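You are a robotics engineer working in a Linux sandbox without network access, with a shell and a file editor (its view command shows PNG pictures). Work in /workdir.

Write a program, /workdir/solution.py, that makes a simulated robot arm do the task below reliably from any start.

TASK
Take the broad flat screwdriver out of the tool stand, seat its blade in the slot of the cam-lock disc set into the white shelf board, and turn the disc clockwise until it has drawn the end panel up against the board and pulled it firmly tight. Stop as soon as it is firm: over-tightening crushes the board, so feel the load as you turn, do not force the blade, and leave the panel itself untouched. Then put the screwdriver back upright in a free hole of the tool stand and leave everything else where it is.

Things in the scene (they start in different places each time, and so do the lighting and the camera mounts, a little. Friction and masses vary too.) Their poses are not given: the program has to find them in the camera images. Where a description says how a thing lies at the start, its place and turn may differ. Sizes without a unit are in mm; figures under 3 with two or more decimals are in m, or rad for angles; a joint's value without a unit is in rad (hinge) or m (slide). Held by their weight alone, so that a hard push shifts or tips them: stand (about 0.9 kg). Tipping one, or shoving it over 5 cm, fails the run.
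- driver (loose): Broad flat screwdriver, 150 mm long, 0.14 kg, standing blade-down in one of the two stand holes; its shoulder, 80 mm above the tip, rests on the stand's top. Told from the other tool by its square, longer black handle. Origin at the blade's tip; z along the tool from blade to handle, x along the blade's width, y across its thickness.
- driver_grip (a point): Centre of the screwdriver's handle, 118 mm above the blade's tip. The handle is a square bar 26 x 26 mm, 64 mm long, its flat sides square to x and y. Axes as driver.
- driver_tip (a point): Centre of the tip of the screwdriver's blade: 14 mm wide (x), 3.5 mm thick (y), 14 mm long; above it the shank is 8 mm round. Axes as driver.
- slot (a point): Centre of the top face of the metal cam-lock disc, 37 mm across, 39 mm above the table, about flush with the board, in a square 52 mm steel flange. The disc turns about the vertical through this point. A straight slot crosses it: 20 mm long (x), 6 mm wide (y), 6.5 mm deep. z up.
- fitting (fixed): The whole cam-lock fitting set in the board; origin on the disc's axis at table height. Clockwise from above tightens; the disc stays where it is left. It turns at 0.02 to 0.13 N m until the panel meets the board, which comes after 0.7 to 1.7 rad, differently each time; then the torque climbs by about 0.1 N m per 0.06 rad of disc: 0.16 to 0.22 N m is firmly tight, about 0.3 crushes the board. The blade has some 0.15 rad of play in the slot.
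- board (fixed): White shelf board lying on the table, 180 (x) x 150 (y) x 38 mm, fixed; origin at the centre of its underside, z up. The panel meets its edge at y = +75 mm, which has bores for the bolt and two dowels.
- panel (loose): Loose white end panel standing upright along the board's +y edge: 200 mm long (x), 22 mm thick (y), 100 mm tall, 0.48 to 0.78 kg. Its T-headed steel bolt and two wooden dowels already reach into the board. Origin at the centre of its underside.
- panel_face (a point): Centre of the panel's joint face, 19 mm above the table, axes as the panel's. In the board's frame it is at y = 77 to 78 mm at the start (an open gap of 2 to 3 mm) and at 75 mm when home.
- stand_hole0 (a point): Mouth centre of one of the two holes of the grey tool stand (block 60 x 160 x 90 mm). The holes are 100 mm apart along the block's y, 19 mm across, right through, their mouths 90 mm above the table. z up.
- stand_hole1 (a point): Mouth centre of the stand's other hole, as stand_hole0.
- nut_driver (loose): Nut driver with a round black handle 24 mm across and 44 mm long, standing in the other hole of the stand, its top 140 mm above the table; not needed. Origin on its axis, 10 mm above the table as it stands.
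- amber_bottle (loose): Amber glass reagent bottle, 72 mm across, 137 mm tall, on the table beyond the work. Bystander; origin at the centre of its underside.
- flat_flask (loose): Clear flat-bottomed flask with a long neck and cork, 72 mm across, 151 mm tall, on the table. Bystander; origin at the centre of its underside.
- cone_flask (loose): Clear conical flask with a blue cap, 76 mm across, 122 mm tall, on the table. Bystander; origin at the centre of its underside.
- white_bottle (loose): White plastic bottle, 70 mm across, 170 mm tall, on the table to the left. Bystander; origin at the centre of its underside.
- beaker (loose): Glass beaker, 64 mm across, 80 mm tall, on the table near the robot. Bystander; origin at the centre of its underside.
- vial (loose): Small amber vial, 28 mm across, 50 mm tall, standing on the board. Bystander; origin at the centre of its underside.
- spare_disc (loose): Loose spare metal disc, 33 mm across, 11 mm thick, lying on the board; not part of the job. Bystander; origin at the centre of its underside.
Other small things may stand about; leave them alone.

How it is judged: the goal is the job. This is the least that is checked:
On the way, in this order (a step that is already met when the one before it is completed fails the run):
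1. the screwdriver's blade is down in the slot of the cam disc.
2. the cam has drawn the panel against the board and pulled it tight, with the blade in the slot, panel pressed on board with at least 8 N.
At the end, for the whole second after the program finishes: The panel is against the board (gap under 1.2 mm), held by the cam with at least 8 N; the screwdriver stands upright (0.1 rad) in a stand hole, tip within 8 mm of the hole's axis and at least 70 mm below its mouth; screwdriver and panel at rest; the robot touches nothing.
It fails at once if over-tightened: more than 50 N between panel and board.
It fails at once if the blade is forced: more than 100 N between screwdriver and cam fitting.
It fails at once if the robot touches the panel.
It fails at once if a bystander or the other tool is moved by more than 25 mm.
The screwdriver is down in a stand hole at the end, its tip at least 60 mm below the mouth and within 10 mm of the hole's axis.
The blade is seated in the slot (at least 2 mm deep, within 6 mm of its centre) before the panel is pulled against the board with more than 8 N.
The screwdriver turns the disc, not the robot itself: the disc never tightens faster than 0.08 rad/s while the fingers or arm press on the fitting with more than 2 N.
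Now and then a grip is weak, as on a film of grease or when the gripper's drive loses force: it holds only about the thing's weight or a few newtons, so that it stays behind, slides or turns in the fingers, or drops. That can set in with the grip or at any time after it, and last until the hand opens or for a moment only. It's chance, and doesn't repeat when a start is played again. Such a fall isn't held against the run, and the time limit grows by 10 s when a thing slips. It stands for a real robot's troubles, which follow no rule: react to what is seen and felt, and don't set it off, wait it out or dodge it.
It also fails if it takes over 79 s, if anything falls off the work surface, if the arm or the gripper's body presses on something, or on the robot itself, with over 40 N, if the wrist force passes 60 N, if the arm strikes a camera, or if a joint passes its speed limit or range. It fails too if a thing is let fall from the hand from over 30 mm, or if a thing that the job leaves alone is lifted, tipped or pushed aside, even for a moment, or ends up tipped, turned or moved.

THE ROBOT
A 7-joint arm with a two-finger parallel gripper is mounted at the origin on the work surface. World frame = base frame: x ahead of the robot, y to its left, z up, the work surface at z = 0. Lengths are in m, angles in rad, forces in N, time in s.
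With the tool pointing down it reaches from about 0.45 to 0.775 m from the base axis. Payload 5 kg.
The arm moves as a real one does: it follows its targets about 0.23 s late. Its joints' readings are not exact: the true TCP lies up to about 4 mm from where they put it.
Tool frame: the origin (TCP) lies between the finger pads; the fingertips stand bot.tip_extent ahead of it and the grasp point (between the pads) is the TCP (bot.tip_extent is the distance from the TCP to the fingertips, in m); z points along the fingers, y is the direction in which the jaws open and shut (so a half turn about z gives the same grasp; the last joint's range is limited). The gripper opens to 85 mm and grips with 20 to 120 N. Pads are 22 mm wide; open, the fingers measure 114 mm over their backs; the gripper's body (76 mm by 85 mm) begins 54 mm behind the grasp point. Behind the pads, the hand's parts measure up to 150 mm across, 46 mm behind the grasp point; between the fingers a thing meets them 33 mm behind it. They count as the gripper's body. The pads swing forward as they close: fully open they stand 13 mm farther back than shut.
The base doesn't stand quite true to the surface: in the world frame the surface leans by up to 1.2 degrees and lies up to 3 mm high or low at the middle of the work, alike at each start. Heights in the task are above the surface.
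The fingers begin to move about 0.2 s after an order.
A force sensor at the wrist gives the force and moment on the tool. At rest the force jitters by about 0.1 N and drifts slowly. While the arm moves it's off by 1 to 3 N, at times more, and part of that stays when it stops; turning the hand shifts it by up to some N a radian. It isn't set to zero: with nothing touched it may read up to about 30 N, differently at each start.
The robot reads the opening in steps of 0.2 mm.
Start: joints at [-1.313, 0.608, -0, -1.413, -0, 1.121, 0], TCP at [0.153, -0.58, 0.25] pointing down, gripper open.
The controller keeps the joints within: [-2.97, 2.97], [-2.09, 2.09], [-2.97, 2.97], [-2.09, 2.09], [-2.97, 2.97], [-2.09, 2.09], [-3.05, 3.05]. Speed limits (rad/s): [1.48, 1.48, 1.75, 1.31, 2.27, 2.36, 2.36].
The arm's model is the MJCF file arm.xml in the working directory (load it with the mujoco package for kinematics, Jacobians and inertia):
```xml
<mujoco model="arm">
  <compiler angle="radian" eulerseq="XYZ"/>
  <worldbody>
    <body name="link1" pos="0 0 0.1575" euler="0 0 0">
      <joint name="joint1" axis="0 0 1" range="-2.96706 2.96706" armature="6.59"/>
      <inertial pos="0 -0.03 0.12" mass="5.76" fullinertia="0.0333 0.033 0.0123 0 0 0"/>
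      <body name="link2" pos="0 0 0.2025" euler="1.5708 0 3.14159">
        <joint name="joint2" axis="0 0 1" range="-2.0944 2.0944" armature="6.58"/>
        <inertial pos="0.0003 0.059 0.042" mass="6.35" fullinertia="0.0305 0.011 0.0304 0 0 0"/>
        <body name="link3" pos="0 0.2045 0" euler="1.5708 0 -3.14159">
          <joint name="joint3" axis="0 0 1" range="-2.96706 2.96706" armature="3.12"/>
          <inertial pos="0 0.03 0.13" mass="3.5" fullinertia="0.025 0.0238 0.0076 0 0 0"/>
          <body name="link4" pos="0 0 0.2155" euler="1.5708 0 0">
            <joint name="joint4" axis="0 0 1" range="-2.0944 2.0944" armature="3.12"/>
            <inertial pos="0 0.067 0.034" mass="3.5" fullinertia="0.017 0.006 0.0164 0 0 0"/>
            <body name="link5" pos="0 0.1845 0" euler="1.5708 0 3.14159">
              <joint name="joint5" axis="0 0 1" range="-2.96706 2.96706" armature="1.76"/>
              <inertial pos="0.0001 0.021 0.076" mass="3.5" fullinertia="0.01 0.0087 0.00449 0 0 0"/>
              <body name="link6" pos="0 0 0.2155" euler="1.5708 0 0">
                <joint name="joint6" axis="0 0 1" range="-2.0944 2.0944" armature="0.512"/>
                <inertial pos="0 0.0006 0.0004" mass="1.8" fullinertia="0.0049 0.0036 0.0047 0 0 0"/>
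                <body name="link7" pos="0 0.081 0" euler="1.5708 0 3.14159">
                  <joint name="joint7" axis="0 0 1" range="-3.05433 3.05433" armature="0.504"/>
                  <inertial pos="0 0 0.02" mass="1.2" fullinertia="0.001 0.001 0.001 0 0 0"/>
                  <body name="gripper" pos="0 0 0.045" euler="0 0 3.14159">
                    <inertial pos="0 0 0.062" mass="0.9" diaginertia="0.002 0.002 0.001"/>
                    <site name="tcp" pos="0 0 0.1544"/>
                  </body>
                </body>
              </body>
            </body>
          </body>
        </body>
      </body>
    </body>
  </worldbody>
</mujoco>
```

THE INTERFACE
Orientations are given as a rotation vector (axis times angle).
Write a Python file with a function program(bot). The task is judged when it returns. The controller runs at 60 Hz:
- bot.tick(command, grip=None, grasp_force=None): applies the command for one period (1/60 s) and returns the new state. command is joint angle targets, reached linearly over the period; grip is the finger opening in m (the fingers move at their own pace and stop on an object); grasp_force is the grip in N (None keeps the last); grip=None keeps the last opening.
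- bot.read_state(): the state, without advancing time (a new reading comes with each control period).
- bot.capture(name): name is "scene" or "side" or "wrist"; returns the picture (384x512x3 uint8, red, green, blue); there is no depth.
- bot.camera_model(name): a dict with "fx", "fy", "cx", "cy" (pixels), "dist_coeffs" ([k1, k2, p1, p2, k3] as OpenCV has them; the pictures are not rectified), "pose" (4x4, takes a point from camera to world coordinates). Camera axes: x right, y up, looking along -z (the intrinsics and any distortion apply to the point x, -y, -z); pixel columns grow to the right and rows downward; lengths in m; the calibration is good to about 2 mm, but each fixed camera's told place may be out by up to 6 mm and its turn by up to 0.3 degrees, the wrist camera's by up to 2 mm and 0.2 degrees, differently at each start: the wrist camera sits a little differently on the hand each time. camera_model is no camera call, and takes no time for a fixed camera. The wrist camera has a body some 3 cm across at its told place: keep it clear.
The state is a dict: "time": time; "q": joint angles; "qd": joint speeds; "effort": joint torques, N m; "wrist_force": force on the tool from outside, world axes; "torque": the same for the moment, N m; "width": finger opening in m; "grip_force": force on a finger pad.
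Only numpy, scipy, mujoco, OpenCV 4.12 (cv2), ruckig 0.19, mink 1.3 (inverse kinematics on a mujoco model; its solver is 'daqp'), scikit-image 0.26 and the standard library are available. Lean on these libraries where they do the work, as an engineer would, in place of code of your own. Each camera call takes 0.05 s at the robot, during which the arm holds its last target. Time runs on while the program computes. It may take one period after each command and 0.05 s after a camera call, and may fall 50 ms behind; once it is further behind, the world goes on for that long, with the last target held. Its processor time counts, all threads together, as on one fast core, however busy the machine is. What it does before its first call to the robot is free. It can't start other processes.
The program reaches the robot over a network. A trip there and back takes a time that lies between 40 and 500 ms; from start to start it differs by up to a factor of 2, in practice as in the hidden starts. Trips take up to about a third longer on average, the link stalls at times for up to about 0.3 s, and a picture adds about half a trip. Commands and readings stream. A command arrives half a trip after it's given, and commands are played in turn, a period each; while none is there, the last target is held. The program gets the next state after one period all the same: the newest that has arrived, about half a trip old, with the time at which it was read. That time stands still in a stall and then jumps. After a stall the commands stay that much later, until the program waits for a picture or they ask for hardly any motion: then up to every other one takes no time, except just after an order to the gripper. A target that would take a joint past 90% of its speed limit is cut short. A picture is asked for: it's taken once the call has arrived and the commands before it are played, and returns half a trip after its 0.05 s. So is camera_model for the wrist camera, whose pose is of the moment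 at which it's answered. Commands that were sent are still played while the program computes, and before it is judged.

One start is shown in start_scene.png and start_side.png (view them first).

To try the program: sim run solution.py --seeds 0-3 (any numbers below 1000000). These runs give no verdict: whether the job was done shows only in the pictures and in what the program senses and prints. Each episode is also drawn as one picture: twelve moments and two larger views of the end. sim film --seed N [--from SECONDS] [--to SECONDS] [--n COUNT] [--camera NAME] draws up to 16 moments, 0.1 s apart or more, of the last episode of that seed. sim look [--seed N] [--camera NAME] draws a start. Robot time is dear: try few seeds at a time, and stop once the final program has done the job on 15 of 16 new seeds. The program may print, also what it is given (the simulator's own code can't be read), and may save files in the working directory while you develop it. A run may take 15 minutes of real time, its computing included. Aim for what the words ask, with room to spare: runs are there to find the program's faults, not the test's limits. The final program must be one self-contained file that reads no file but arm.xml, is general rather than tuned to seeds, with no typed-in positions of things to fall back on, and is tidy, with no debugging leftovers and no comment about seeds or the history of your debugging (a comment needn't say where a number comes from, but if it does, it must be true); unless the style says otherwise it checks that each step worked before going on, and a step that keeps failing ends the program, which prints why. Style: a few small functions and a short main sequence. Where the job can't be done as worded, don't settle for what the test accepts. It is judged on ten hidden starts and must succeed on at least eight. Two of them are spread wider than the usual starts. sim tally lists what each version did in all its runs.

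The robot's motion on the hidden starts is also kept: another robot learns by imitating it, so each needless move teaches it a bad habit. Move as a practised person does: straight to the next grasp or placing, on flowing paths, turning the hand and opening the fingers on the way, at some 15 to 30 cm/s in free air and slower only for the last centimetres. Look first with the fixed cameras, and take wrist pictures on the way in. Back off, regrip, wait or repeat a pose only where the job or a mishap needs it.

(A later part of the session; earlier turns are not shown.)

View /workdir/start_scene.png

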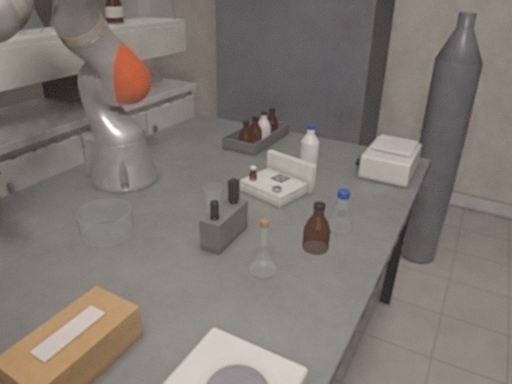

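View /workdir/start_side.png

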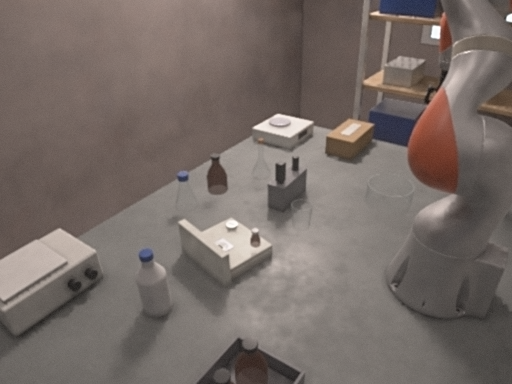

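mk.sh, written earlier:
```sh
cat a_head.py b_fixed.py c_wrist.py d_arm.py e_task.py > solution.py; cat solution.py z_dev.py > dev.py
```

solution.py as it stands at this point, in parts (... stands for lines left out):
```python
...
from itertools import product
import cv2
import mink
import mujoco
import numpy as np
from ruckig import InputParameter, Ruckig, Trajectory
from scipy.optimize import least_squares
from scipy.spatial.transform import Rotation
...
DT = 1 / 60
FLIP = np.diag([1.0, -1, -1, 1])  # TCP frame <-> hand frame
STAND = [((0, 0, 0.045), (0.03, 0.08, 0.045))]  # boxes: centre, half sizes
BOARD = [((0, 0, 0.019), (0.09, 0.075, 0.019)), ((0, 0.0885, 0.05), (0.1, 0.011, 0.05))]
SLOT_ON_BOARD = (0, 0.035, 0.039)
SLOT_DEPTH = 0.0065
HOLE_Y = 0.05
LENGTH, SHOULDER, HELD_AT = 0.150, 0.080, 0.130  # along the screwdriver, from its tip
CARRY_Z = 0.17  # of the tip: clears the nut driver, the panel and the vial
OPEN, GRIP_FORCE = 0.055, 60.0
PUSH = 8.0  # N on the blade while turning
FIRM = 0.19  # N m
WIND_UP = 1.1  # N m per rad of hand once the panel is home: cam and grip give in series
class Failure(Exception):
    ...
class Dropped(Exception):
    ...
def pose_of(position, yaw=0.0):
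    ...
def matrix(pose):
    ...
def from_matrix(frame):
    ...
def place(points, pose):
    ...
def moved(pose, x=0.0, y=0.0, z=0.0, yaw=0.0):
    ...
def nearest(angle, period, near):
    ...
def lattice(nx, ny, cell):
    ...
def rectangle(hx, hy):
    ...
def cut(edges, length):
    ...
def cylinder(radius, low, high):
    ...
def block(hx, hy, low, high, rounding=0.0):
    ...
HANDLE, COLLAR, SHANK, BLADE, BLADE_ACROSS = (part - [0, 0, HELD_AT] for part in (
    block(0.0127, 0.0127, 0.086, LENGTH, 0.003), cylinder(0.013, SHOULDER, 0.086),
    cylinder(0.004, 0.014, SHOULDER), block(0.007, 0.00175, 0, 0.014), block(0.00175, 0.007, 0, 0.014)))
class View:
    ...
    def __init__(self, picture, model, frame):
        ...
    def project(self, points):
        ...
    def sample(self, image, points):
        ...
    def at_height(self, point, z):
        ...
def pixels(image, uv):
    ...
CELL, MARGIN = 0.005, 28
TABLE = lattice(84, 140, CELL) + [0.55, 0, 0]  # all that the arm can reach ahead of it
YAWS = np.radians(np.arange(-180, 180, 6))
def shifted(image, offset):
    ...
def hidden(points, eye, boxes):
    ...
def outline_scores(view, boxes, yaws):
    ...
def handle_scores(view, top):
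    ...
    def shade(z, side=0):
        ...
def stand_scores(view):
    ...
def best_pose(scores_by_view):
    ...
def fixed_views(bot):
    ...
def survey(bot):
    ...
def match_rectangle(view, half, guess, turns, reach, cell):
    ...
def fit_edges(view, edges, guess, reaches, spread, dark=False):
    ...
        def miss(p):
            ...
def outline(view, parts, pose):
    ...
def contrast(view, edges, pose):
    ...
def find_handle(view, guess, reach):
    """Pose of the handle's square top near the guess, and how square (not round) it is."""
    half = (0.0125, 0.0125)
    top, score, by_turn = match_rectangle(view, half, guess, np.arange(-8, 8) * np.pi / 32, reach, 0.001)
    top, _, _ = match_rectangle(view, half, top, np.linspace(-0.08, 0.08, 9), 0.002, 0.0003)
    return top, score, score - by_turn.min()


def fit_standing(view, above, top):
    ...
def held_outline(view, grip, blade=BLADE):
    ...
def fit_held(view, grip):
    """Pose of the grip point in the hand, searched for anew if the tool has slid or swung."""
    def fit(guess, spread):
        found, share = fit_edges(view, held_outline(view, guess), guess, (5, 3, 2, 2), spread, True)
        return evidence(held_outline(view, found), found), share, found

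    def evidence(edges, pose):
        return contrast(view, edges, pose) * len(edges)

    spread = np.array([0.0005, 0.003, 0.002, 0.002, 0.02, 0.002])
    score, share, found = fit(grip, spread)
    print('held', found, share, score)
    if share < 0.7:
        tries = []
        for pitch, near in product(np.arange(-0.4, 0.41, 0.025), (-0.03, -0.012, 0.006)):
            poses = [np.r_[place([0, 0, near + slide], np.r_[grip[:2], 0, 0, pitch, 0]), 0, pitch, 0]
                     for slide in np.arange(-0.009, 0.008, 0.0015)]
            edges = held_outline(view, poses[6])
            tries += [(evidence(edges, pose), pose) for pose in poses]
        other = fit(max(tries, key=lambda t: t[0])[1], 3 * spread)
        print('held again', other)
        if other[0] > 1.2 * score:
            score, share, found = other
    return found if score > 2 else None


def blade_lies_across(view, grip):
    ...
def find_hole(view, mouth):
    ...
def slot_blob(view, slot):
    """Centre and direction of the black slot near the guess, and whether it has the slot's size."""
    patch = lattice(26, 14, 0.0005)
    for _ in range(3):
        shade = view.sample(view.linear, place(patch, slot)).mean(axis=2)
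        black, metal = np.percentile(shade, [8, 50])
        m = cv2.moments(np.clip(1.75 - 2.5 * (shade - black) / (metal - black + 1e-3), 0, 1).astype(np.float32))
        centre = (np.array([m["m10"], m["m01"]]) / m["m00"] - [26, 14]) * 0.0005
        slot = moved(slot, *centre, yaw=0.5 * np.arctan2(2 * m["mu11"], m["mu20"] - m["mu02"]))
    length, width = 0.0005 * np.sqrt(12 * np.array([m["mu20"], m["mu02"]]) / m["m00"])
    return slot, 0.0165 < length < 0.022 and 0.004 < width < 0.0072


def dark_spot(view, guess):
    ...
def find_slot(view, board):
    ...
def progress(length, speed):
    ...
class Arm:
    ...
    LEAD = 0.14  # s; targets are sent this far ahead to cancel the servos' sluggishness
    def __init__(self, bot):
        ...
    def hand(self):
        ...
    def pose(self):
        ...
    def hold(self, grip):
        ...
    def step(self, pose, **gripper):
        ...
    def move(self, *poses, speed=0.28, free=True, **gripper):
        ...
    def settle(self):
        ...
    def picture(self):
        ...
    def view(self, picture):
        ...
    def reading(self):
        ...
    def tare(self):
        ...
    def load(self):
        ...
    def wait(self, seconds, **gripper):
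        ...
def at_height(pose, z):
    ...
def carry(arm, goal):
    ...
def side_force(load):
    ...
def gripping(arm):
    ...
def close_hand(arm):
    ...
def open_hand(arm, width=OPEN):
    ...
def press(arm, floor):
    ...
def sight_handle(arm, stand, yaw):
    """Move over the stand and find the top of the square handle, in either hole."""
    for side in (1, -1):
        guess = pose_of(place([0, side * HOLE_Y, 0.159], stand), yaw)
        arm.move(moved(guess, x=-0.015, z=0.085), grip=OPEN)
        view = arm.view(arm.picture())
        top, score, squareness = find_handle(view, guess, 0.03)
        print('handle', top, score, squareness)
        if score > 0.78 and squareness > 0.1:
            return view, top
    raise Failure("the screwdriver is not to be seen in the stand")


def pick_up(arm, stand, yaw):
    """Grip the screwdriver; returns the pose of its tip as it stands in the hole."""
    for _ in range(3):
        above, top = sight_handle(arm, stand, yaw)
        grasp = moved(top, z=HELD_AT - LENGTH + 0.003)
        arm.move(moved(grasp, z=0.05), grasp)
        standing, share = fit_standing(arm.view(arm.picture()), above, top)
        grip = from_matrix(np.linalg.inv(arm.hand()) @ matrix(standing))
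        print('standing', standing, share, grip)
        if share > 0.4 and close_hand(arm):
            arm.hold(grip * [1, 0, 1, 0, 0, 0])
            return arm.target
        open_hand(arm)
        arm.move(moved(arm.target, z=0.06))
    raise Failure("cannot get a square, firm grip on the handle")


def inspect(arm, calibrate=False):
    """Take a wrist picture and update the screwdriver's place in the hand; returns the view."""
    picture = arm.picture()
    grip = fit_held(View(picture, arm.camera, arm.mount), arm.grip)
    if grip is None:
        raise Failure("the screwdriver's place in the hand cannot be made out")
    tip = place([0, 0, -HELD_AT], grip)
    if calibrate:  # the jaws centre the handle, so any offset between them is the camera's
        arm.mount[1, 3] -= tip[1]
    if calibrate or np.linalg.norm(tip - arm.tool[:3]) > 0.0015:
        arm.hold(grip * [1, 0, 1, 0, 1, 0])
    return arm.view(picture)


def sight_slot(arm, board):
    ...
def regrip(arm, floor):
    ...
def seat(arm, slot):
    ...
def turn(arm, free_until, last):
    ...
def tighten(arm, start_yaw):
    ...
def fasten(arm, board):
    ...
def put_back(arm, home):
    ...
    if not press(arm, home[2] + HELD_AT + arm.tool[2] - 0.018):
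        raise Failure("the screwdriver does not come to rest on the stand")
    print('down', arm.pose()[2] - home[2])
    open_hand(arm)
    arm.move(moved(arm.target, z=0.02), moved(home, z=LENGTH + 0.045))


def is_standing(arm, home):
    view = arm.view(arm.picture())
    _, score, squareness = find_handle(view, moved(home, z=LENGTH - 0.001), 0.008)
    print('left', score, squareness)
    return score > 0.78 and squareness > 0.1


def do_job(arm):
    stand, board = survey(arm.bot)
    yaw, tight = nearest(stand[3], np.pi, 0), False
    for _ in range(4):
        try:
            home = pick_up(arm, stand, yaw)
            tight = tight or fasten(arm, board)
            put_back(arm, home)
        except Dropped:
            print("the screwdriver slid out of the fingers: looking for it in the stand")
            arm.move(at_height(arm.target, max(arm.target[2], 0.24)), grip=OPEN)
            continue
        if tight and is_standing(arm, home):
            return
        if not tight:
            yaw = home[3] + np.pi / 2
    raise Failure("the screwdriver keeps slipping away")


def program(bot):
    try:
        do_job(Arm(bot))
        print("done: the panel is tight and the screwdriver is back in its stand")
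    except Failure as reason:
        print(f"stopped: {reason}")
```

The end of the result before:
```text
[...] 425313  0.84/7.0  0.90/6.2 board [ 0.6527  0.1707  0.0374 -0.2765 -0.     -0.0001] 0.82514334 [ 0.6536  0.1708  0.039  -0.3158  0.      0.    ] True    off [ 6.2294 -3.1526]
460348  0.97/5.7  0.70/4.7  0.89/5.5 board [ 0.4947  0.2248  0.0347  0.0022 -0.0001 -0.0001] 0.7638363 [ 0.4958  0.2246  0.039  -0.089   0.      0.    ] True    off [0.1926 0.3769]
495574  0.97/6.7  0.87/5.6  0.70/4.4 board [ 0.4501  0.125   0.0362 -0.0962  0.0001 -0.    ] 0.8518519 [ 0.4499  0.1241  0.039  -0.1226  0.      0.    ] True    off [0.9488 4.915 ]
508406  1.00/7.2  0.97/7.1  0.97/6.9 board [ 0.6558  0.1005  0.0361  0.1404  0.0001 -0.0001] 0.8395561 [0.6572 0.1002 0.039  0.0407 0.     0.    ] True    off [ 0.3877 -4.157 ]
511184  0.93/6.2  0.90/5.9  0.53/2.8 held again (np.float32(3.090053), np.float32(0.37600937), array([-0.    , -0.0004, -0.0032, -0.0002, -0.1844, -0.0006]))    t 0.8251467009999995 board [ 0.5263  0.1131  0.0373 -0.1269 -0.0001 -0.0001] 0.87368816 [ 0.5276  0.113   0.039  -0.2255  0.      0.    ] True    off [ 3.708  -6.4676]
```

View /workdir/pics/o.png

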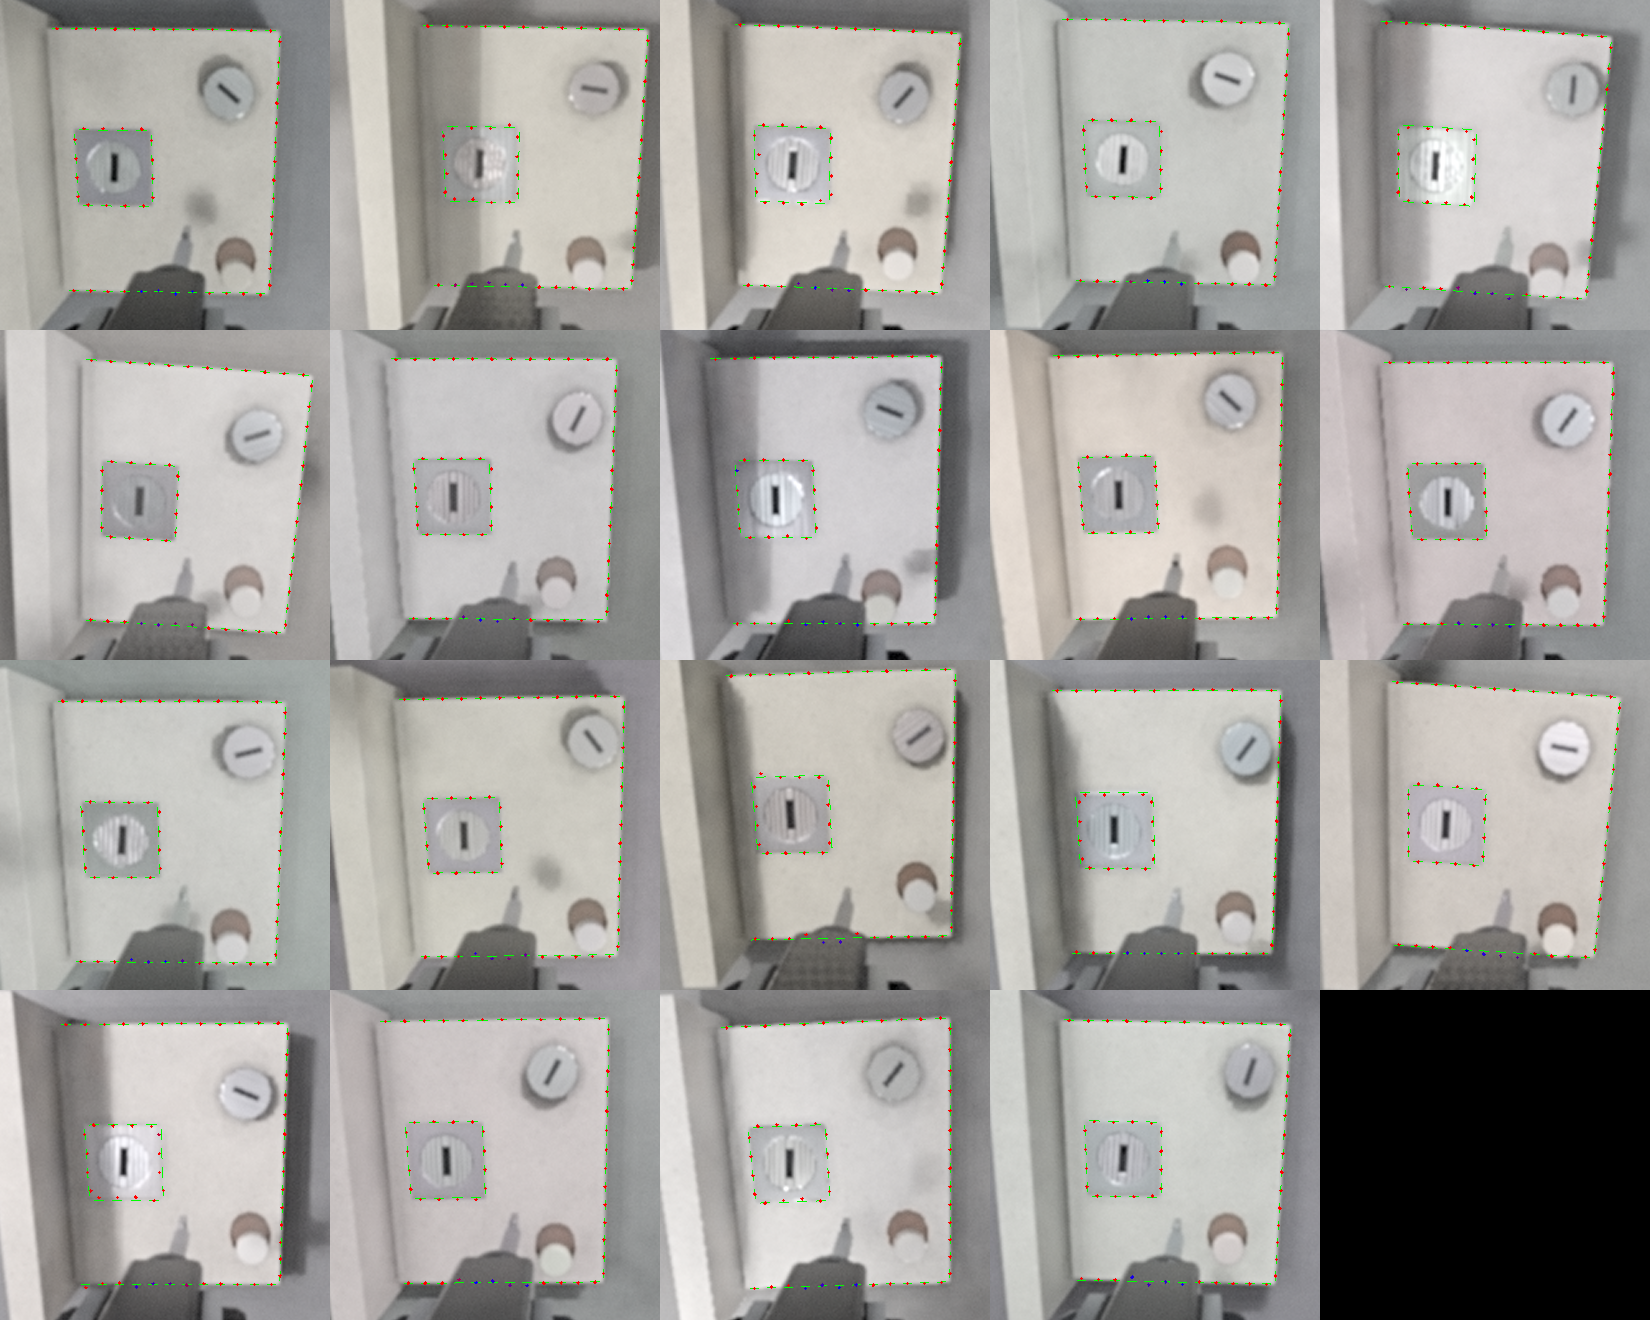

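```bash
cd /workdir; python - <<'E'
s=open('c_wrist.py').read()
s=s.replace("if share < 0.7:","if share < 0.6:").replace("if other[0] > 1.2 * score:","if other[0] > 1.2 * score and other[1] > max(0.5, share + 0.15):").replace("return found if score > 2 else None","return found if share > 0.35 else None")
s=s.replace('''    """Pose of the handle's square top near the guess, and how square (not round) it is."""''','''    """Pose of the handle's top near the guess; None if there is no clear square (not a circle)."""''')
s=s.replace("    return top, score, score - by_turn.min()","    print('handle', top, score, score - by_turn.min())\n    return top if score > 0.85 and score - by_turn.min() > 0.1 else None")
open('c_wrist.py','w').write(s)
s=open('e_task.py').read()
s=s.replace("""        top, score, squareness = find_handle(view, guess, 0.03)
        print('handle', top, score, squareness)
        if score > 0.78 and squareness > 0.1:""","""        top = find_handle(view, guess, 0.03)
        if top is not None:""")
s=s.replace('''    picture = arm.picture()
    grip = fit_held(View(picture, arm.camera, arm.mount), arm.grip)
    if grip is None:
        raise''','''    for _ in range(3):
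        picture = arm.picture()
        grip = fit_held(View(picture, arm.camera, arm.mount), arm.grip)
        if grip is not None:
            break
        arm.move(moved(arm.target, x=0.02, z=0.02))  # for another background
    else:
        raise''')
a=s.index("def is_standing");b=s.index("def program")
s=s[:a]+'''def is_standing(arm, home):
    return find_handle(arm.view(arm.picture()), moved(home, z=LENGTH - 0.001), 0.008) is not None


def do_job(arm):
    stand, board = survey(arm.bot)
    yaw, tight = nearest(stand[3], np.pi, 0), False
    for _ in range(4):
        try:
            home = pick_up(arm, stand, yaw)
            tight = tight or fasten(arm, board)
            put_back(arm, home)
        except Dropped:
            print("the screwdriver slid out of the fingers: looking for it in the stand")
            arm.move(at_height(arm.target, max(arm.target[2], 0.24)), grip=OPEN)
            continue
        if not tight:
            yaw = home[3] + np.pi / 2
        elif is_standing(arm, home):
            return
    raise Failure("the screwdriver keeps slipping away")


'''+s[b:]
open('e_task.py','w').write(s)
E
sh mk.sh
cat > z_fault.py <<'E'

_hold=Arm.hold; _n={'close':0,'turn':0,'pick':0}
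def _once(k):
    _n[k]=_n.get(k,0)+1; return _n[k]==1
if 'A' in FAULT:  # held 20 mm lower and swung, unknown to the program
    _close=close_hand
    def close_hand(arm):
        if not _once('close'): return _close(arm)
        t=arm.target; arm.move(moved(t,z=.02)+[0,0,0,0,.15,0]); arm.settle(); ok=_close(arm); arm.wait(.1)
        arm.move(moved(arm.target,z=.09)); arm.move(at_height(arm.target,arm.target[2]+.02)); 
        _home=t
        def hold(self,g):
            Arm.hold=_hold; _hold(self,g); self._t=self.target
        Arm.hold=hold; arm._grasp=t
        return ok
    _pick=pick_up
    def pick_up(arm,*a):
        h=_pick(arm,*a); return pose_of(place(arm.tool[:3],arm._grasp),h[3])
if 'C' in FAULT:
    _pick2=pick_up
    def pick_up(arm,stand,yaw): return _pick2(arm,stand,yaw-np.pi/2 if _once('pick') else yaw)
if 'D' in FAULT:  # stays behind
    _carry=carry
    def carry(arm,goal):
        if _once('carry'):
            arm.wait(.5,grip=.032); arm.move(moved(arm.target,z=.045)); arm.step(arm.target,grip=0.)
        _carry(arm,goal)
if 'E' in FAULT or 'W' in FAULT:
    _blob=slot_blob
    def slot_blob(v,s):
        s,ok=_blob(v,s); _once('blob')
        return (moved(s,y=.0028) if 'E' in FAULT else moved(s,z=-.004),ok) if _n['blob']==2 else (s,ok)
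if 'F' in FAULT:
    _turn=turn
    def turn(arm,a,b):
        if _once('turn'): _turn(arm,a,a-.05); return 'slipping'
        return _turn(arm,a,b)
if 'H' in FAULT:
    _fh=find_hole
    def find_hole(v,m): return moved(_fh(v,m),x=.0045)
if 'S' in FAULT:
    _sv=survey
    def survey(bot):
        s,b=_sv(bot); s[3]+=np.pi; return s,b
E
cat > fault.sh <<'E'
(cat solution.py; echo "FAULT='$1'"; cat z_fault.py z_dev.py) > fault_$1.py; sim run fault_$1.py --seeds $2 > flog_$1.txt
E
mv data/r*.pkl old/; for a in "A 23" "CW 27" "DEF 28" "SH 29"; do sh fault.sh $a; done; cat flog_*.txt | cut -c1-190
```

```text
seed 23: ran (32.87 s, 1.12 s of it while the program computed)
  peaks (forces smoothed over 0.04 s; joint_speed as a share of its limit): {'wrist_N': 13.38, 'joint_speed': 0.69}
  printed:
    data/r216818316.pkl
    handle [ 0.5949 -0.2631  0.159   0.236   0.      0.    ] 0.9516298770904541 0.19311094284057617
    standing [ 0.5951 -0.263   0.1436  0.2519  0.0108 -0.0273] 0.7683018 [ 0.0002  0.0001  0.0019  0.0159  0.0106 -0.0274]
    held [ 0.0002  0.0014  0.0018  0.      0.0037 -0.    ] 0.21300606 1.2841616
    held again (np.float32(7.640848), np.float32(0.969697), array([ 0.0035, -0.0008, -0.0175, -0.0006, -0.1323, -0.0054]))
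    blade [np.float32(0.17730388), np.float32(0.025733683)]
    board [ 0.6531  0.1722  0.0373 -0.2768 -0.     -0.0001] 0.8464774 [ 0.654   0.1723  0.039  -0.3108  0.      0.    ] True
    held [ 0.0035  0.0002 -0.0174  0.     -0.1305 -0.0001] 0.9142857 7.341232
    slot [ 0.654   0.1731  0.0373 -0.3044  0.      0.    ] True
    depth 0.007995444601276824 15.025
    the grip is slipping: renewing it
    firm -1.7651659389992687 21.7083
    tight [1.2814 1.9008 6.7535 0.0904 0.2742 0.1876] [ 1.4094  1.7412 -3.7412  0.1068  0.0538 -0.0224]
    tightened to 0.21 N m
    held [-0.0001  0.0009  0.0007  0.     -0.0074  0.0001] 0.6797405 3.9439776
    hole [-0.0003 -0.0003  0.      0.      0.     -0.    ] 1.0
    down -0.0013786478516039369
    handle [ 0.5967 -0.2612  0.1629  0.216   0.      0.    ] 0.9627463221549988 0.1995527744293213
    done: the panel is tight and the screwdriver is back in its stand
seed 23 drawn, picture: /workdir/pics/film_57_23.png
1 run
seed 27: ran (41.92 s, 0.78 s of it while the program computed)
  peaks (forces smoothed over 0.04 s; joint_speed as a share of its limit): {'wrist_N': 17.33, 'joint_speed': 0.66}
  printed:
    data/r216922427.pkl
    handle [ 0.6489 -0.1877  0.159  -1.2763  0.      0.    ] 0.978956401348114 0.2679610848426819
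    standing [ 0.6492 -0.1877  0.1403 -1.2946 -0.0073 -0.0207] 0.9493308 [ 0.0002  0.0003 -0.0014 -0.0186 -0.0073 -0.0206]
    held [ 0.0003 -0.0016 -0.0017 -0.     -0.0057 -0.    ] 0.7752402 5.508061
    blade [np.float32(-0.00083408353), np.float32(0.14964178)]
    held [ 0.0003 -0.0004 -0.0015 -0.     -0.0044 -0.    ] 0.7419355 6.2482915
    hole [ 0.002 -0.001 -0.     0.    -0.    -0.   ] 1.0
    down -0.0002806602087175314
    handle [ 0.652  -0.1877  0.159   0.2945  0.      0.    ] 0.95586097240448 0.2258405089378357
    standing [ 0.651  -0.1876  0.1401  0.3011  0.0116 -0.0314] 0.85915494 [-0.0009  0.0005 -0.0015  0.0066  0.0115 -0.0315]
    held [-0.0009 -0.0006 -0.0022  0.      0.0114 -0.0004] 0.9032258 6.6172214
    blade [np.float32(0.13021374), np.float32(0.02047417)]
    board [ 0.5266  0.1154  0.0374 -0.1276 -0.     -0.0001] 0.8598458 [ 0.5279  0.1153  0.039  -0.2157  0.      0.    ] True
    held [-0.0009 -0.0001 -0.0021  0.      0.0121 -0.    ] 0.83870965 6.2059083
    slot [ 0.5277  0.1165  0.0334 -0.2239  0.      0.    ] True
    depth 0.005439494968708325 25.825
    firm -1.6147607230648864 30.8917
    tight [-1.6416  1.0486  7.3353  0.0703 -0.0247  0.1905] [-1.3508  0.6443 -0.8745  0.047  -0.0714  0.001 ]
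    tightened to 0.19 N m
    held [-0.0009 -0.0004 -0.002   0.      0.016  -0.0003] 0.62374264 2.6402593
    hole [-0.0001 -0.      0.      0.      0.      0.    ] 1.0
    down -0.0005625921195461792
    handle [ 0.6528 -0.1865  0.1595  0.2945  0.      0.    ] 0.9276663064956665 0.22422999143600464
    done: the panel is tight and the screwdriver is back in its stand
seed 27 drawn, picture: /workdir/pics/film_58_27.png
1 run
seed 28: ran (38.53 s, 0.73 s of it while the program computed)
  peaks (forces smoothed over 0.04 s; joint_speed as a share of its limit): {'wrist_N': 21.39, 'joint_speed': 0.64}
  printed:
    data/r217049569.pkl
    handle [ 0.4735 -0.1067  0.159   0.2807  0.      0.    ] 0.9397894144058228 0.2166506052017212
    standing [ 0.4732 -0.1071  0.1403  0.2924  0.0155 -0.0276] 0.8168755 [-0.0004 -0.0003 -0.0013  0.0118  0.0154 -0.0277]
    the screwdriver slid out of the fingers: looking for it in the stand
    handle [ 0.4729 -0.1058  0.159   0.2807  0.      0.    ] 0.9318511486053467 0.2313498854637146
    standing [ 0.473  -0.1062  0.1401  0.2831  0.0145 -0.0301] 0.82829005 [ 0.     -0.0003 -0.0015  0.0025  0.0143 -0.0303]
    held [ 0.     -0.0003 -0.0019 -0.      0.0132 -0.0005] 0.9539114 6.222438
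    blade [np.float32(0.18137188), np.float32(0.012687736)]
    board [ 0.5281  0.1211  0.0351 -0.3322 -0.     -0.    ] 0.8961896 [ 0.528   0.1203  0.039  -0.4342  0.      0.    ] True
    held [-0.0001  0.0001 -0.002  -0.0001  0.0141  0.0001] 0.9001367 5.462226
    slot [ 0.5288  0.1243  0.0351 -0.4336  0.      0.    ] True
    depth 2.2446381245461167e-05 14.8667
    depth -5.7192647217041426e-06 15.9333
    depth 0.006429870098304619 18.1833
    slipping -0.7400777066725057 19.6833
    the grip is slipping: renewing it
    slipping -0.9181964449535691 22.25
    the grip is slipping: renewing it
    slipping -1.2114064313024857 25.0833
    the grip is slipping: renewing it
    firm -1.3848921820506954 27.9167
    tight [ 2.6939  1.6565  7.4325  0.0674 -0.0932  0.1923] [ 2.2896  1.7832 -0.9672  0.1882 -0.0615  0.0076]
    tightened to 0.18 N m
    held [-0.0002  0.0003  0.0013 -0.      0.0036  0.0001] 0.61290324 3.7940216
    hole [ 0.0007 -0.0025  0.     -0.      0.      0.    ] 0.9375
    down 0.0013535897440910827
    handle [ 0.4747 -0.106   0.1595  0.2807  0.      0.    ] 0.9576442241668701 0.27347254753112793
    done: the panel is tight and the screwdriver is back in its stand
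seed 28 drawn, picture: /workdir/pics/film_59_28.png
1 run
seed 29: ran (29.93 s, 0.6 s of it while the program computed)
  peaks (forces smoothed over 0.04 s; joint_speed as a share of its limit): {'wrist_N': 17.85, 'joint_speed': 0.48}
  printed:
    data/r217183933.pkl
    handle [ 0.4506 -0.422   0.159   0.0254  0.      0.    ] 0.8127008676528931 0.05109763145446777
    handle [ 0.4967 -0.3273  0.159  -0.4836  0.      0.    ] 0.9755877256393433 0.21887707710266113
    standing [ 0.4971 -0.3277  0.1448 -0.4846  0.0012 -0.029 ] 0.94285715 [ 0.0005 -0.0002  0.0032 -0.0011  0.001  -0.029 ]
    held [ 0.0005 -0.0011  0.0031  0.      0.002  -0.0003] 1.0 6.782987
    blade [np.float32(0.20343581), np.float32(0.009079721)]
    board [ 0.5155  0.0675  0.0373 -0.1667  0.     -0.    ] 0.726131 [ 0.5156  0.0667  0.039  -0.1973  0.      0.    ] True
    held [ 0.0004 -0.0001  0.0031 -0.      0.0035  0.0003] 0.77476925 4.6043506
    slot [ 0.5149  0.0675  0.0373 -0.19    0.      0.    ] True
    depth 0.006277587127853368 12.45
    firm -1.2569696835940558 16.15
    tight [-0.1181  1.214   8.4849  0.0524  0.0013  0.197 ] [ 0.2352  0.6316 -1.601   0.0312 -0.0263  0.003 ]
    tightened to 0.19 N m
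    held [ 0.0005 -0.0001  0.0032 -0.      0.0003 -0.0001] 0.96666664 6.781718
    hole [ 0.0005  0.0003  0.      0.     -0.     -0.    ] 1.0
    blocked
    blocked
    down -5.339424060571418e-05
    handle [ 0.5001 -0.3276  0.1642 -0.4836  0.      0.    ] 0.9706839323043823 0.21772867441177368
    done: the panel is tight and the screwdriver is back in its stand
seed 29 drawn, picture: /workdir/pics/film_60_29.png
1 run
```

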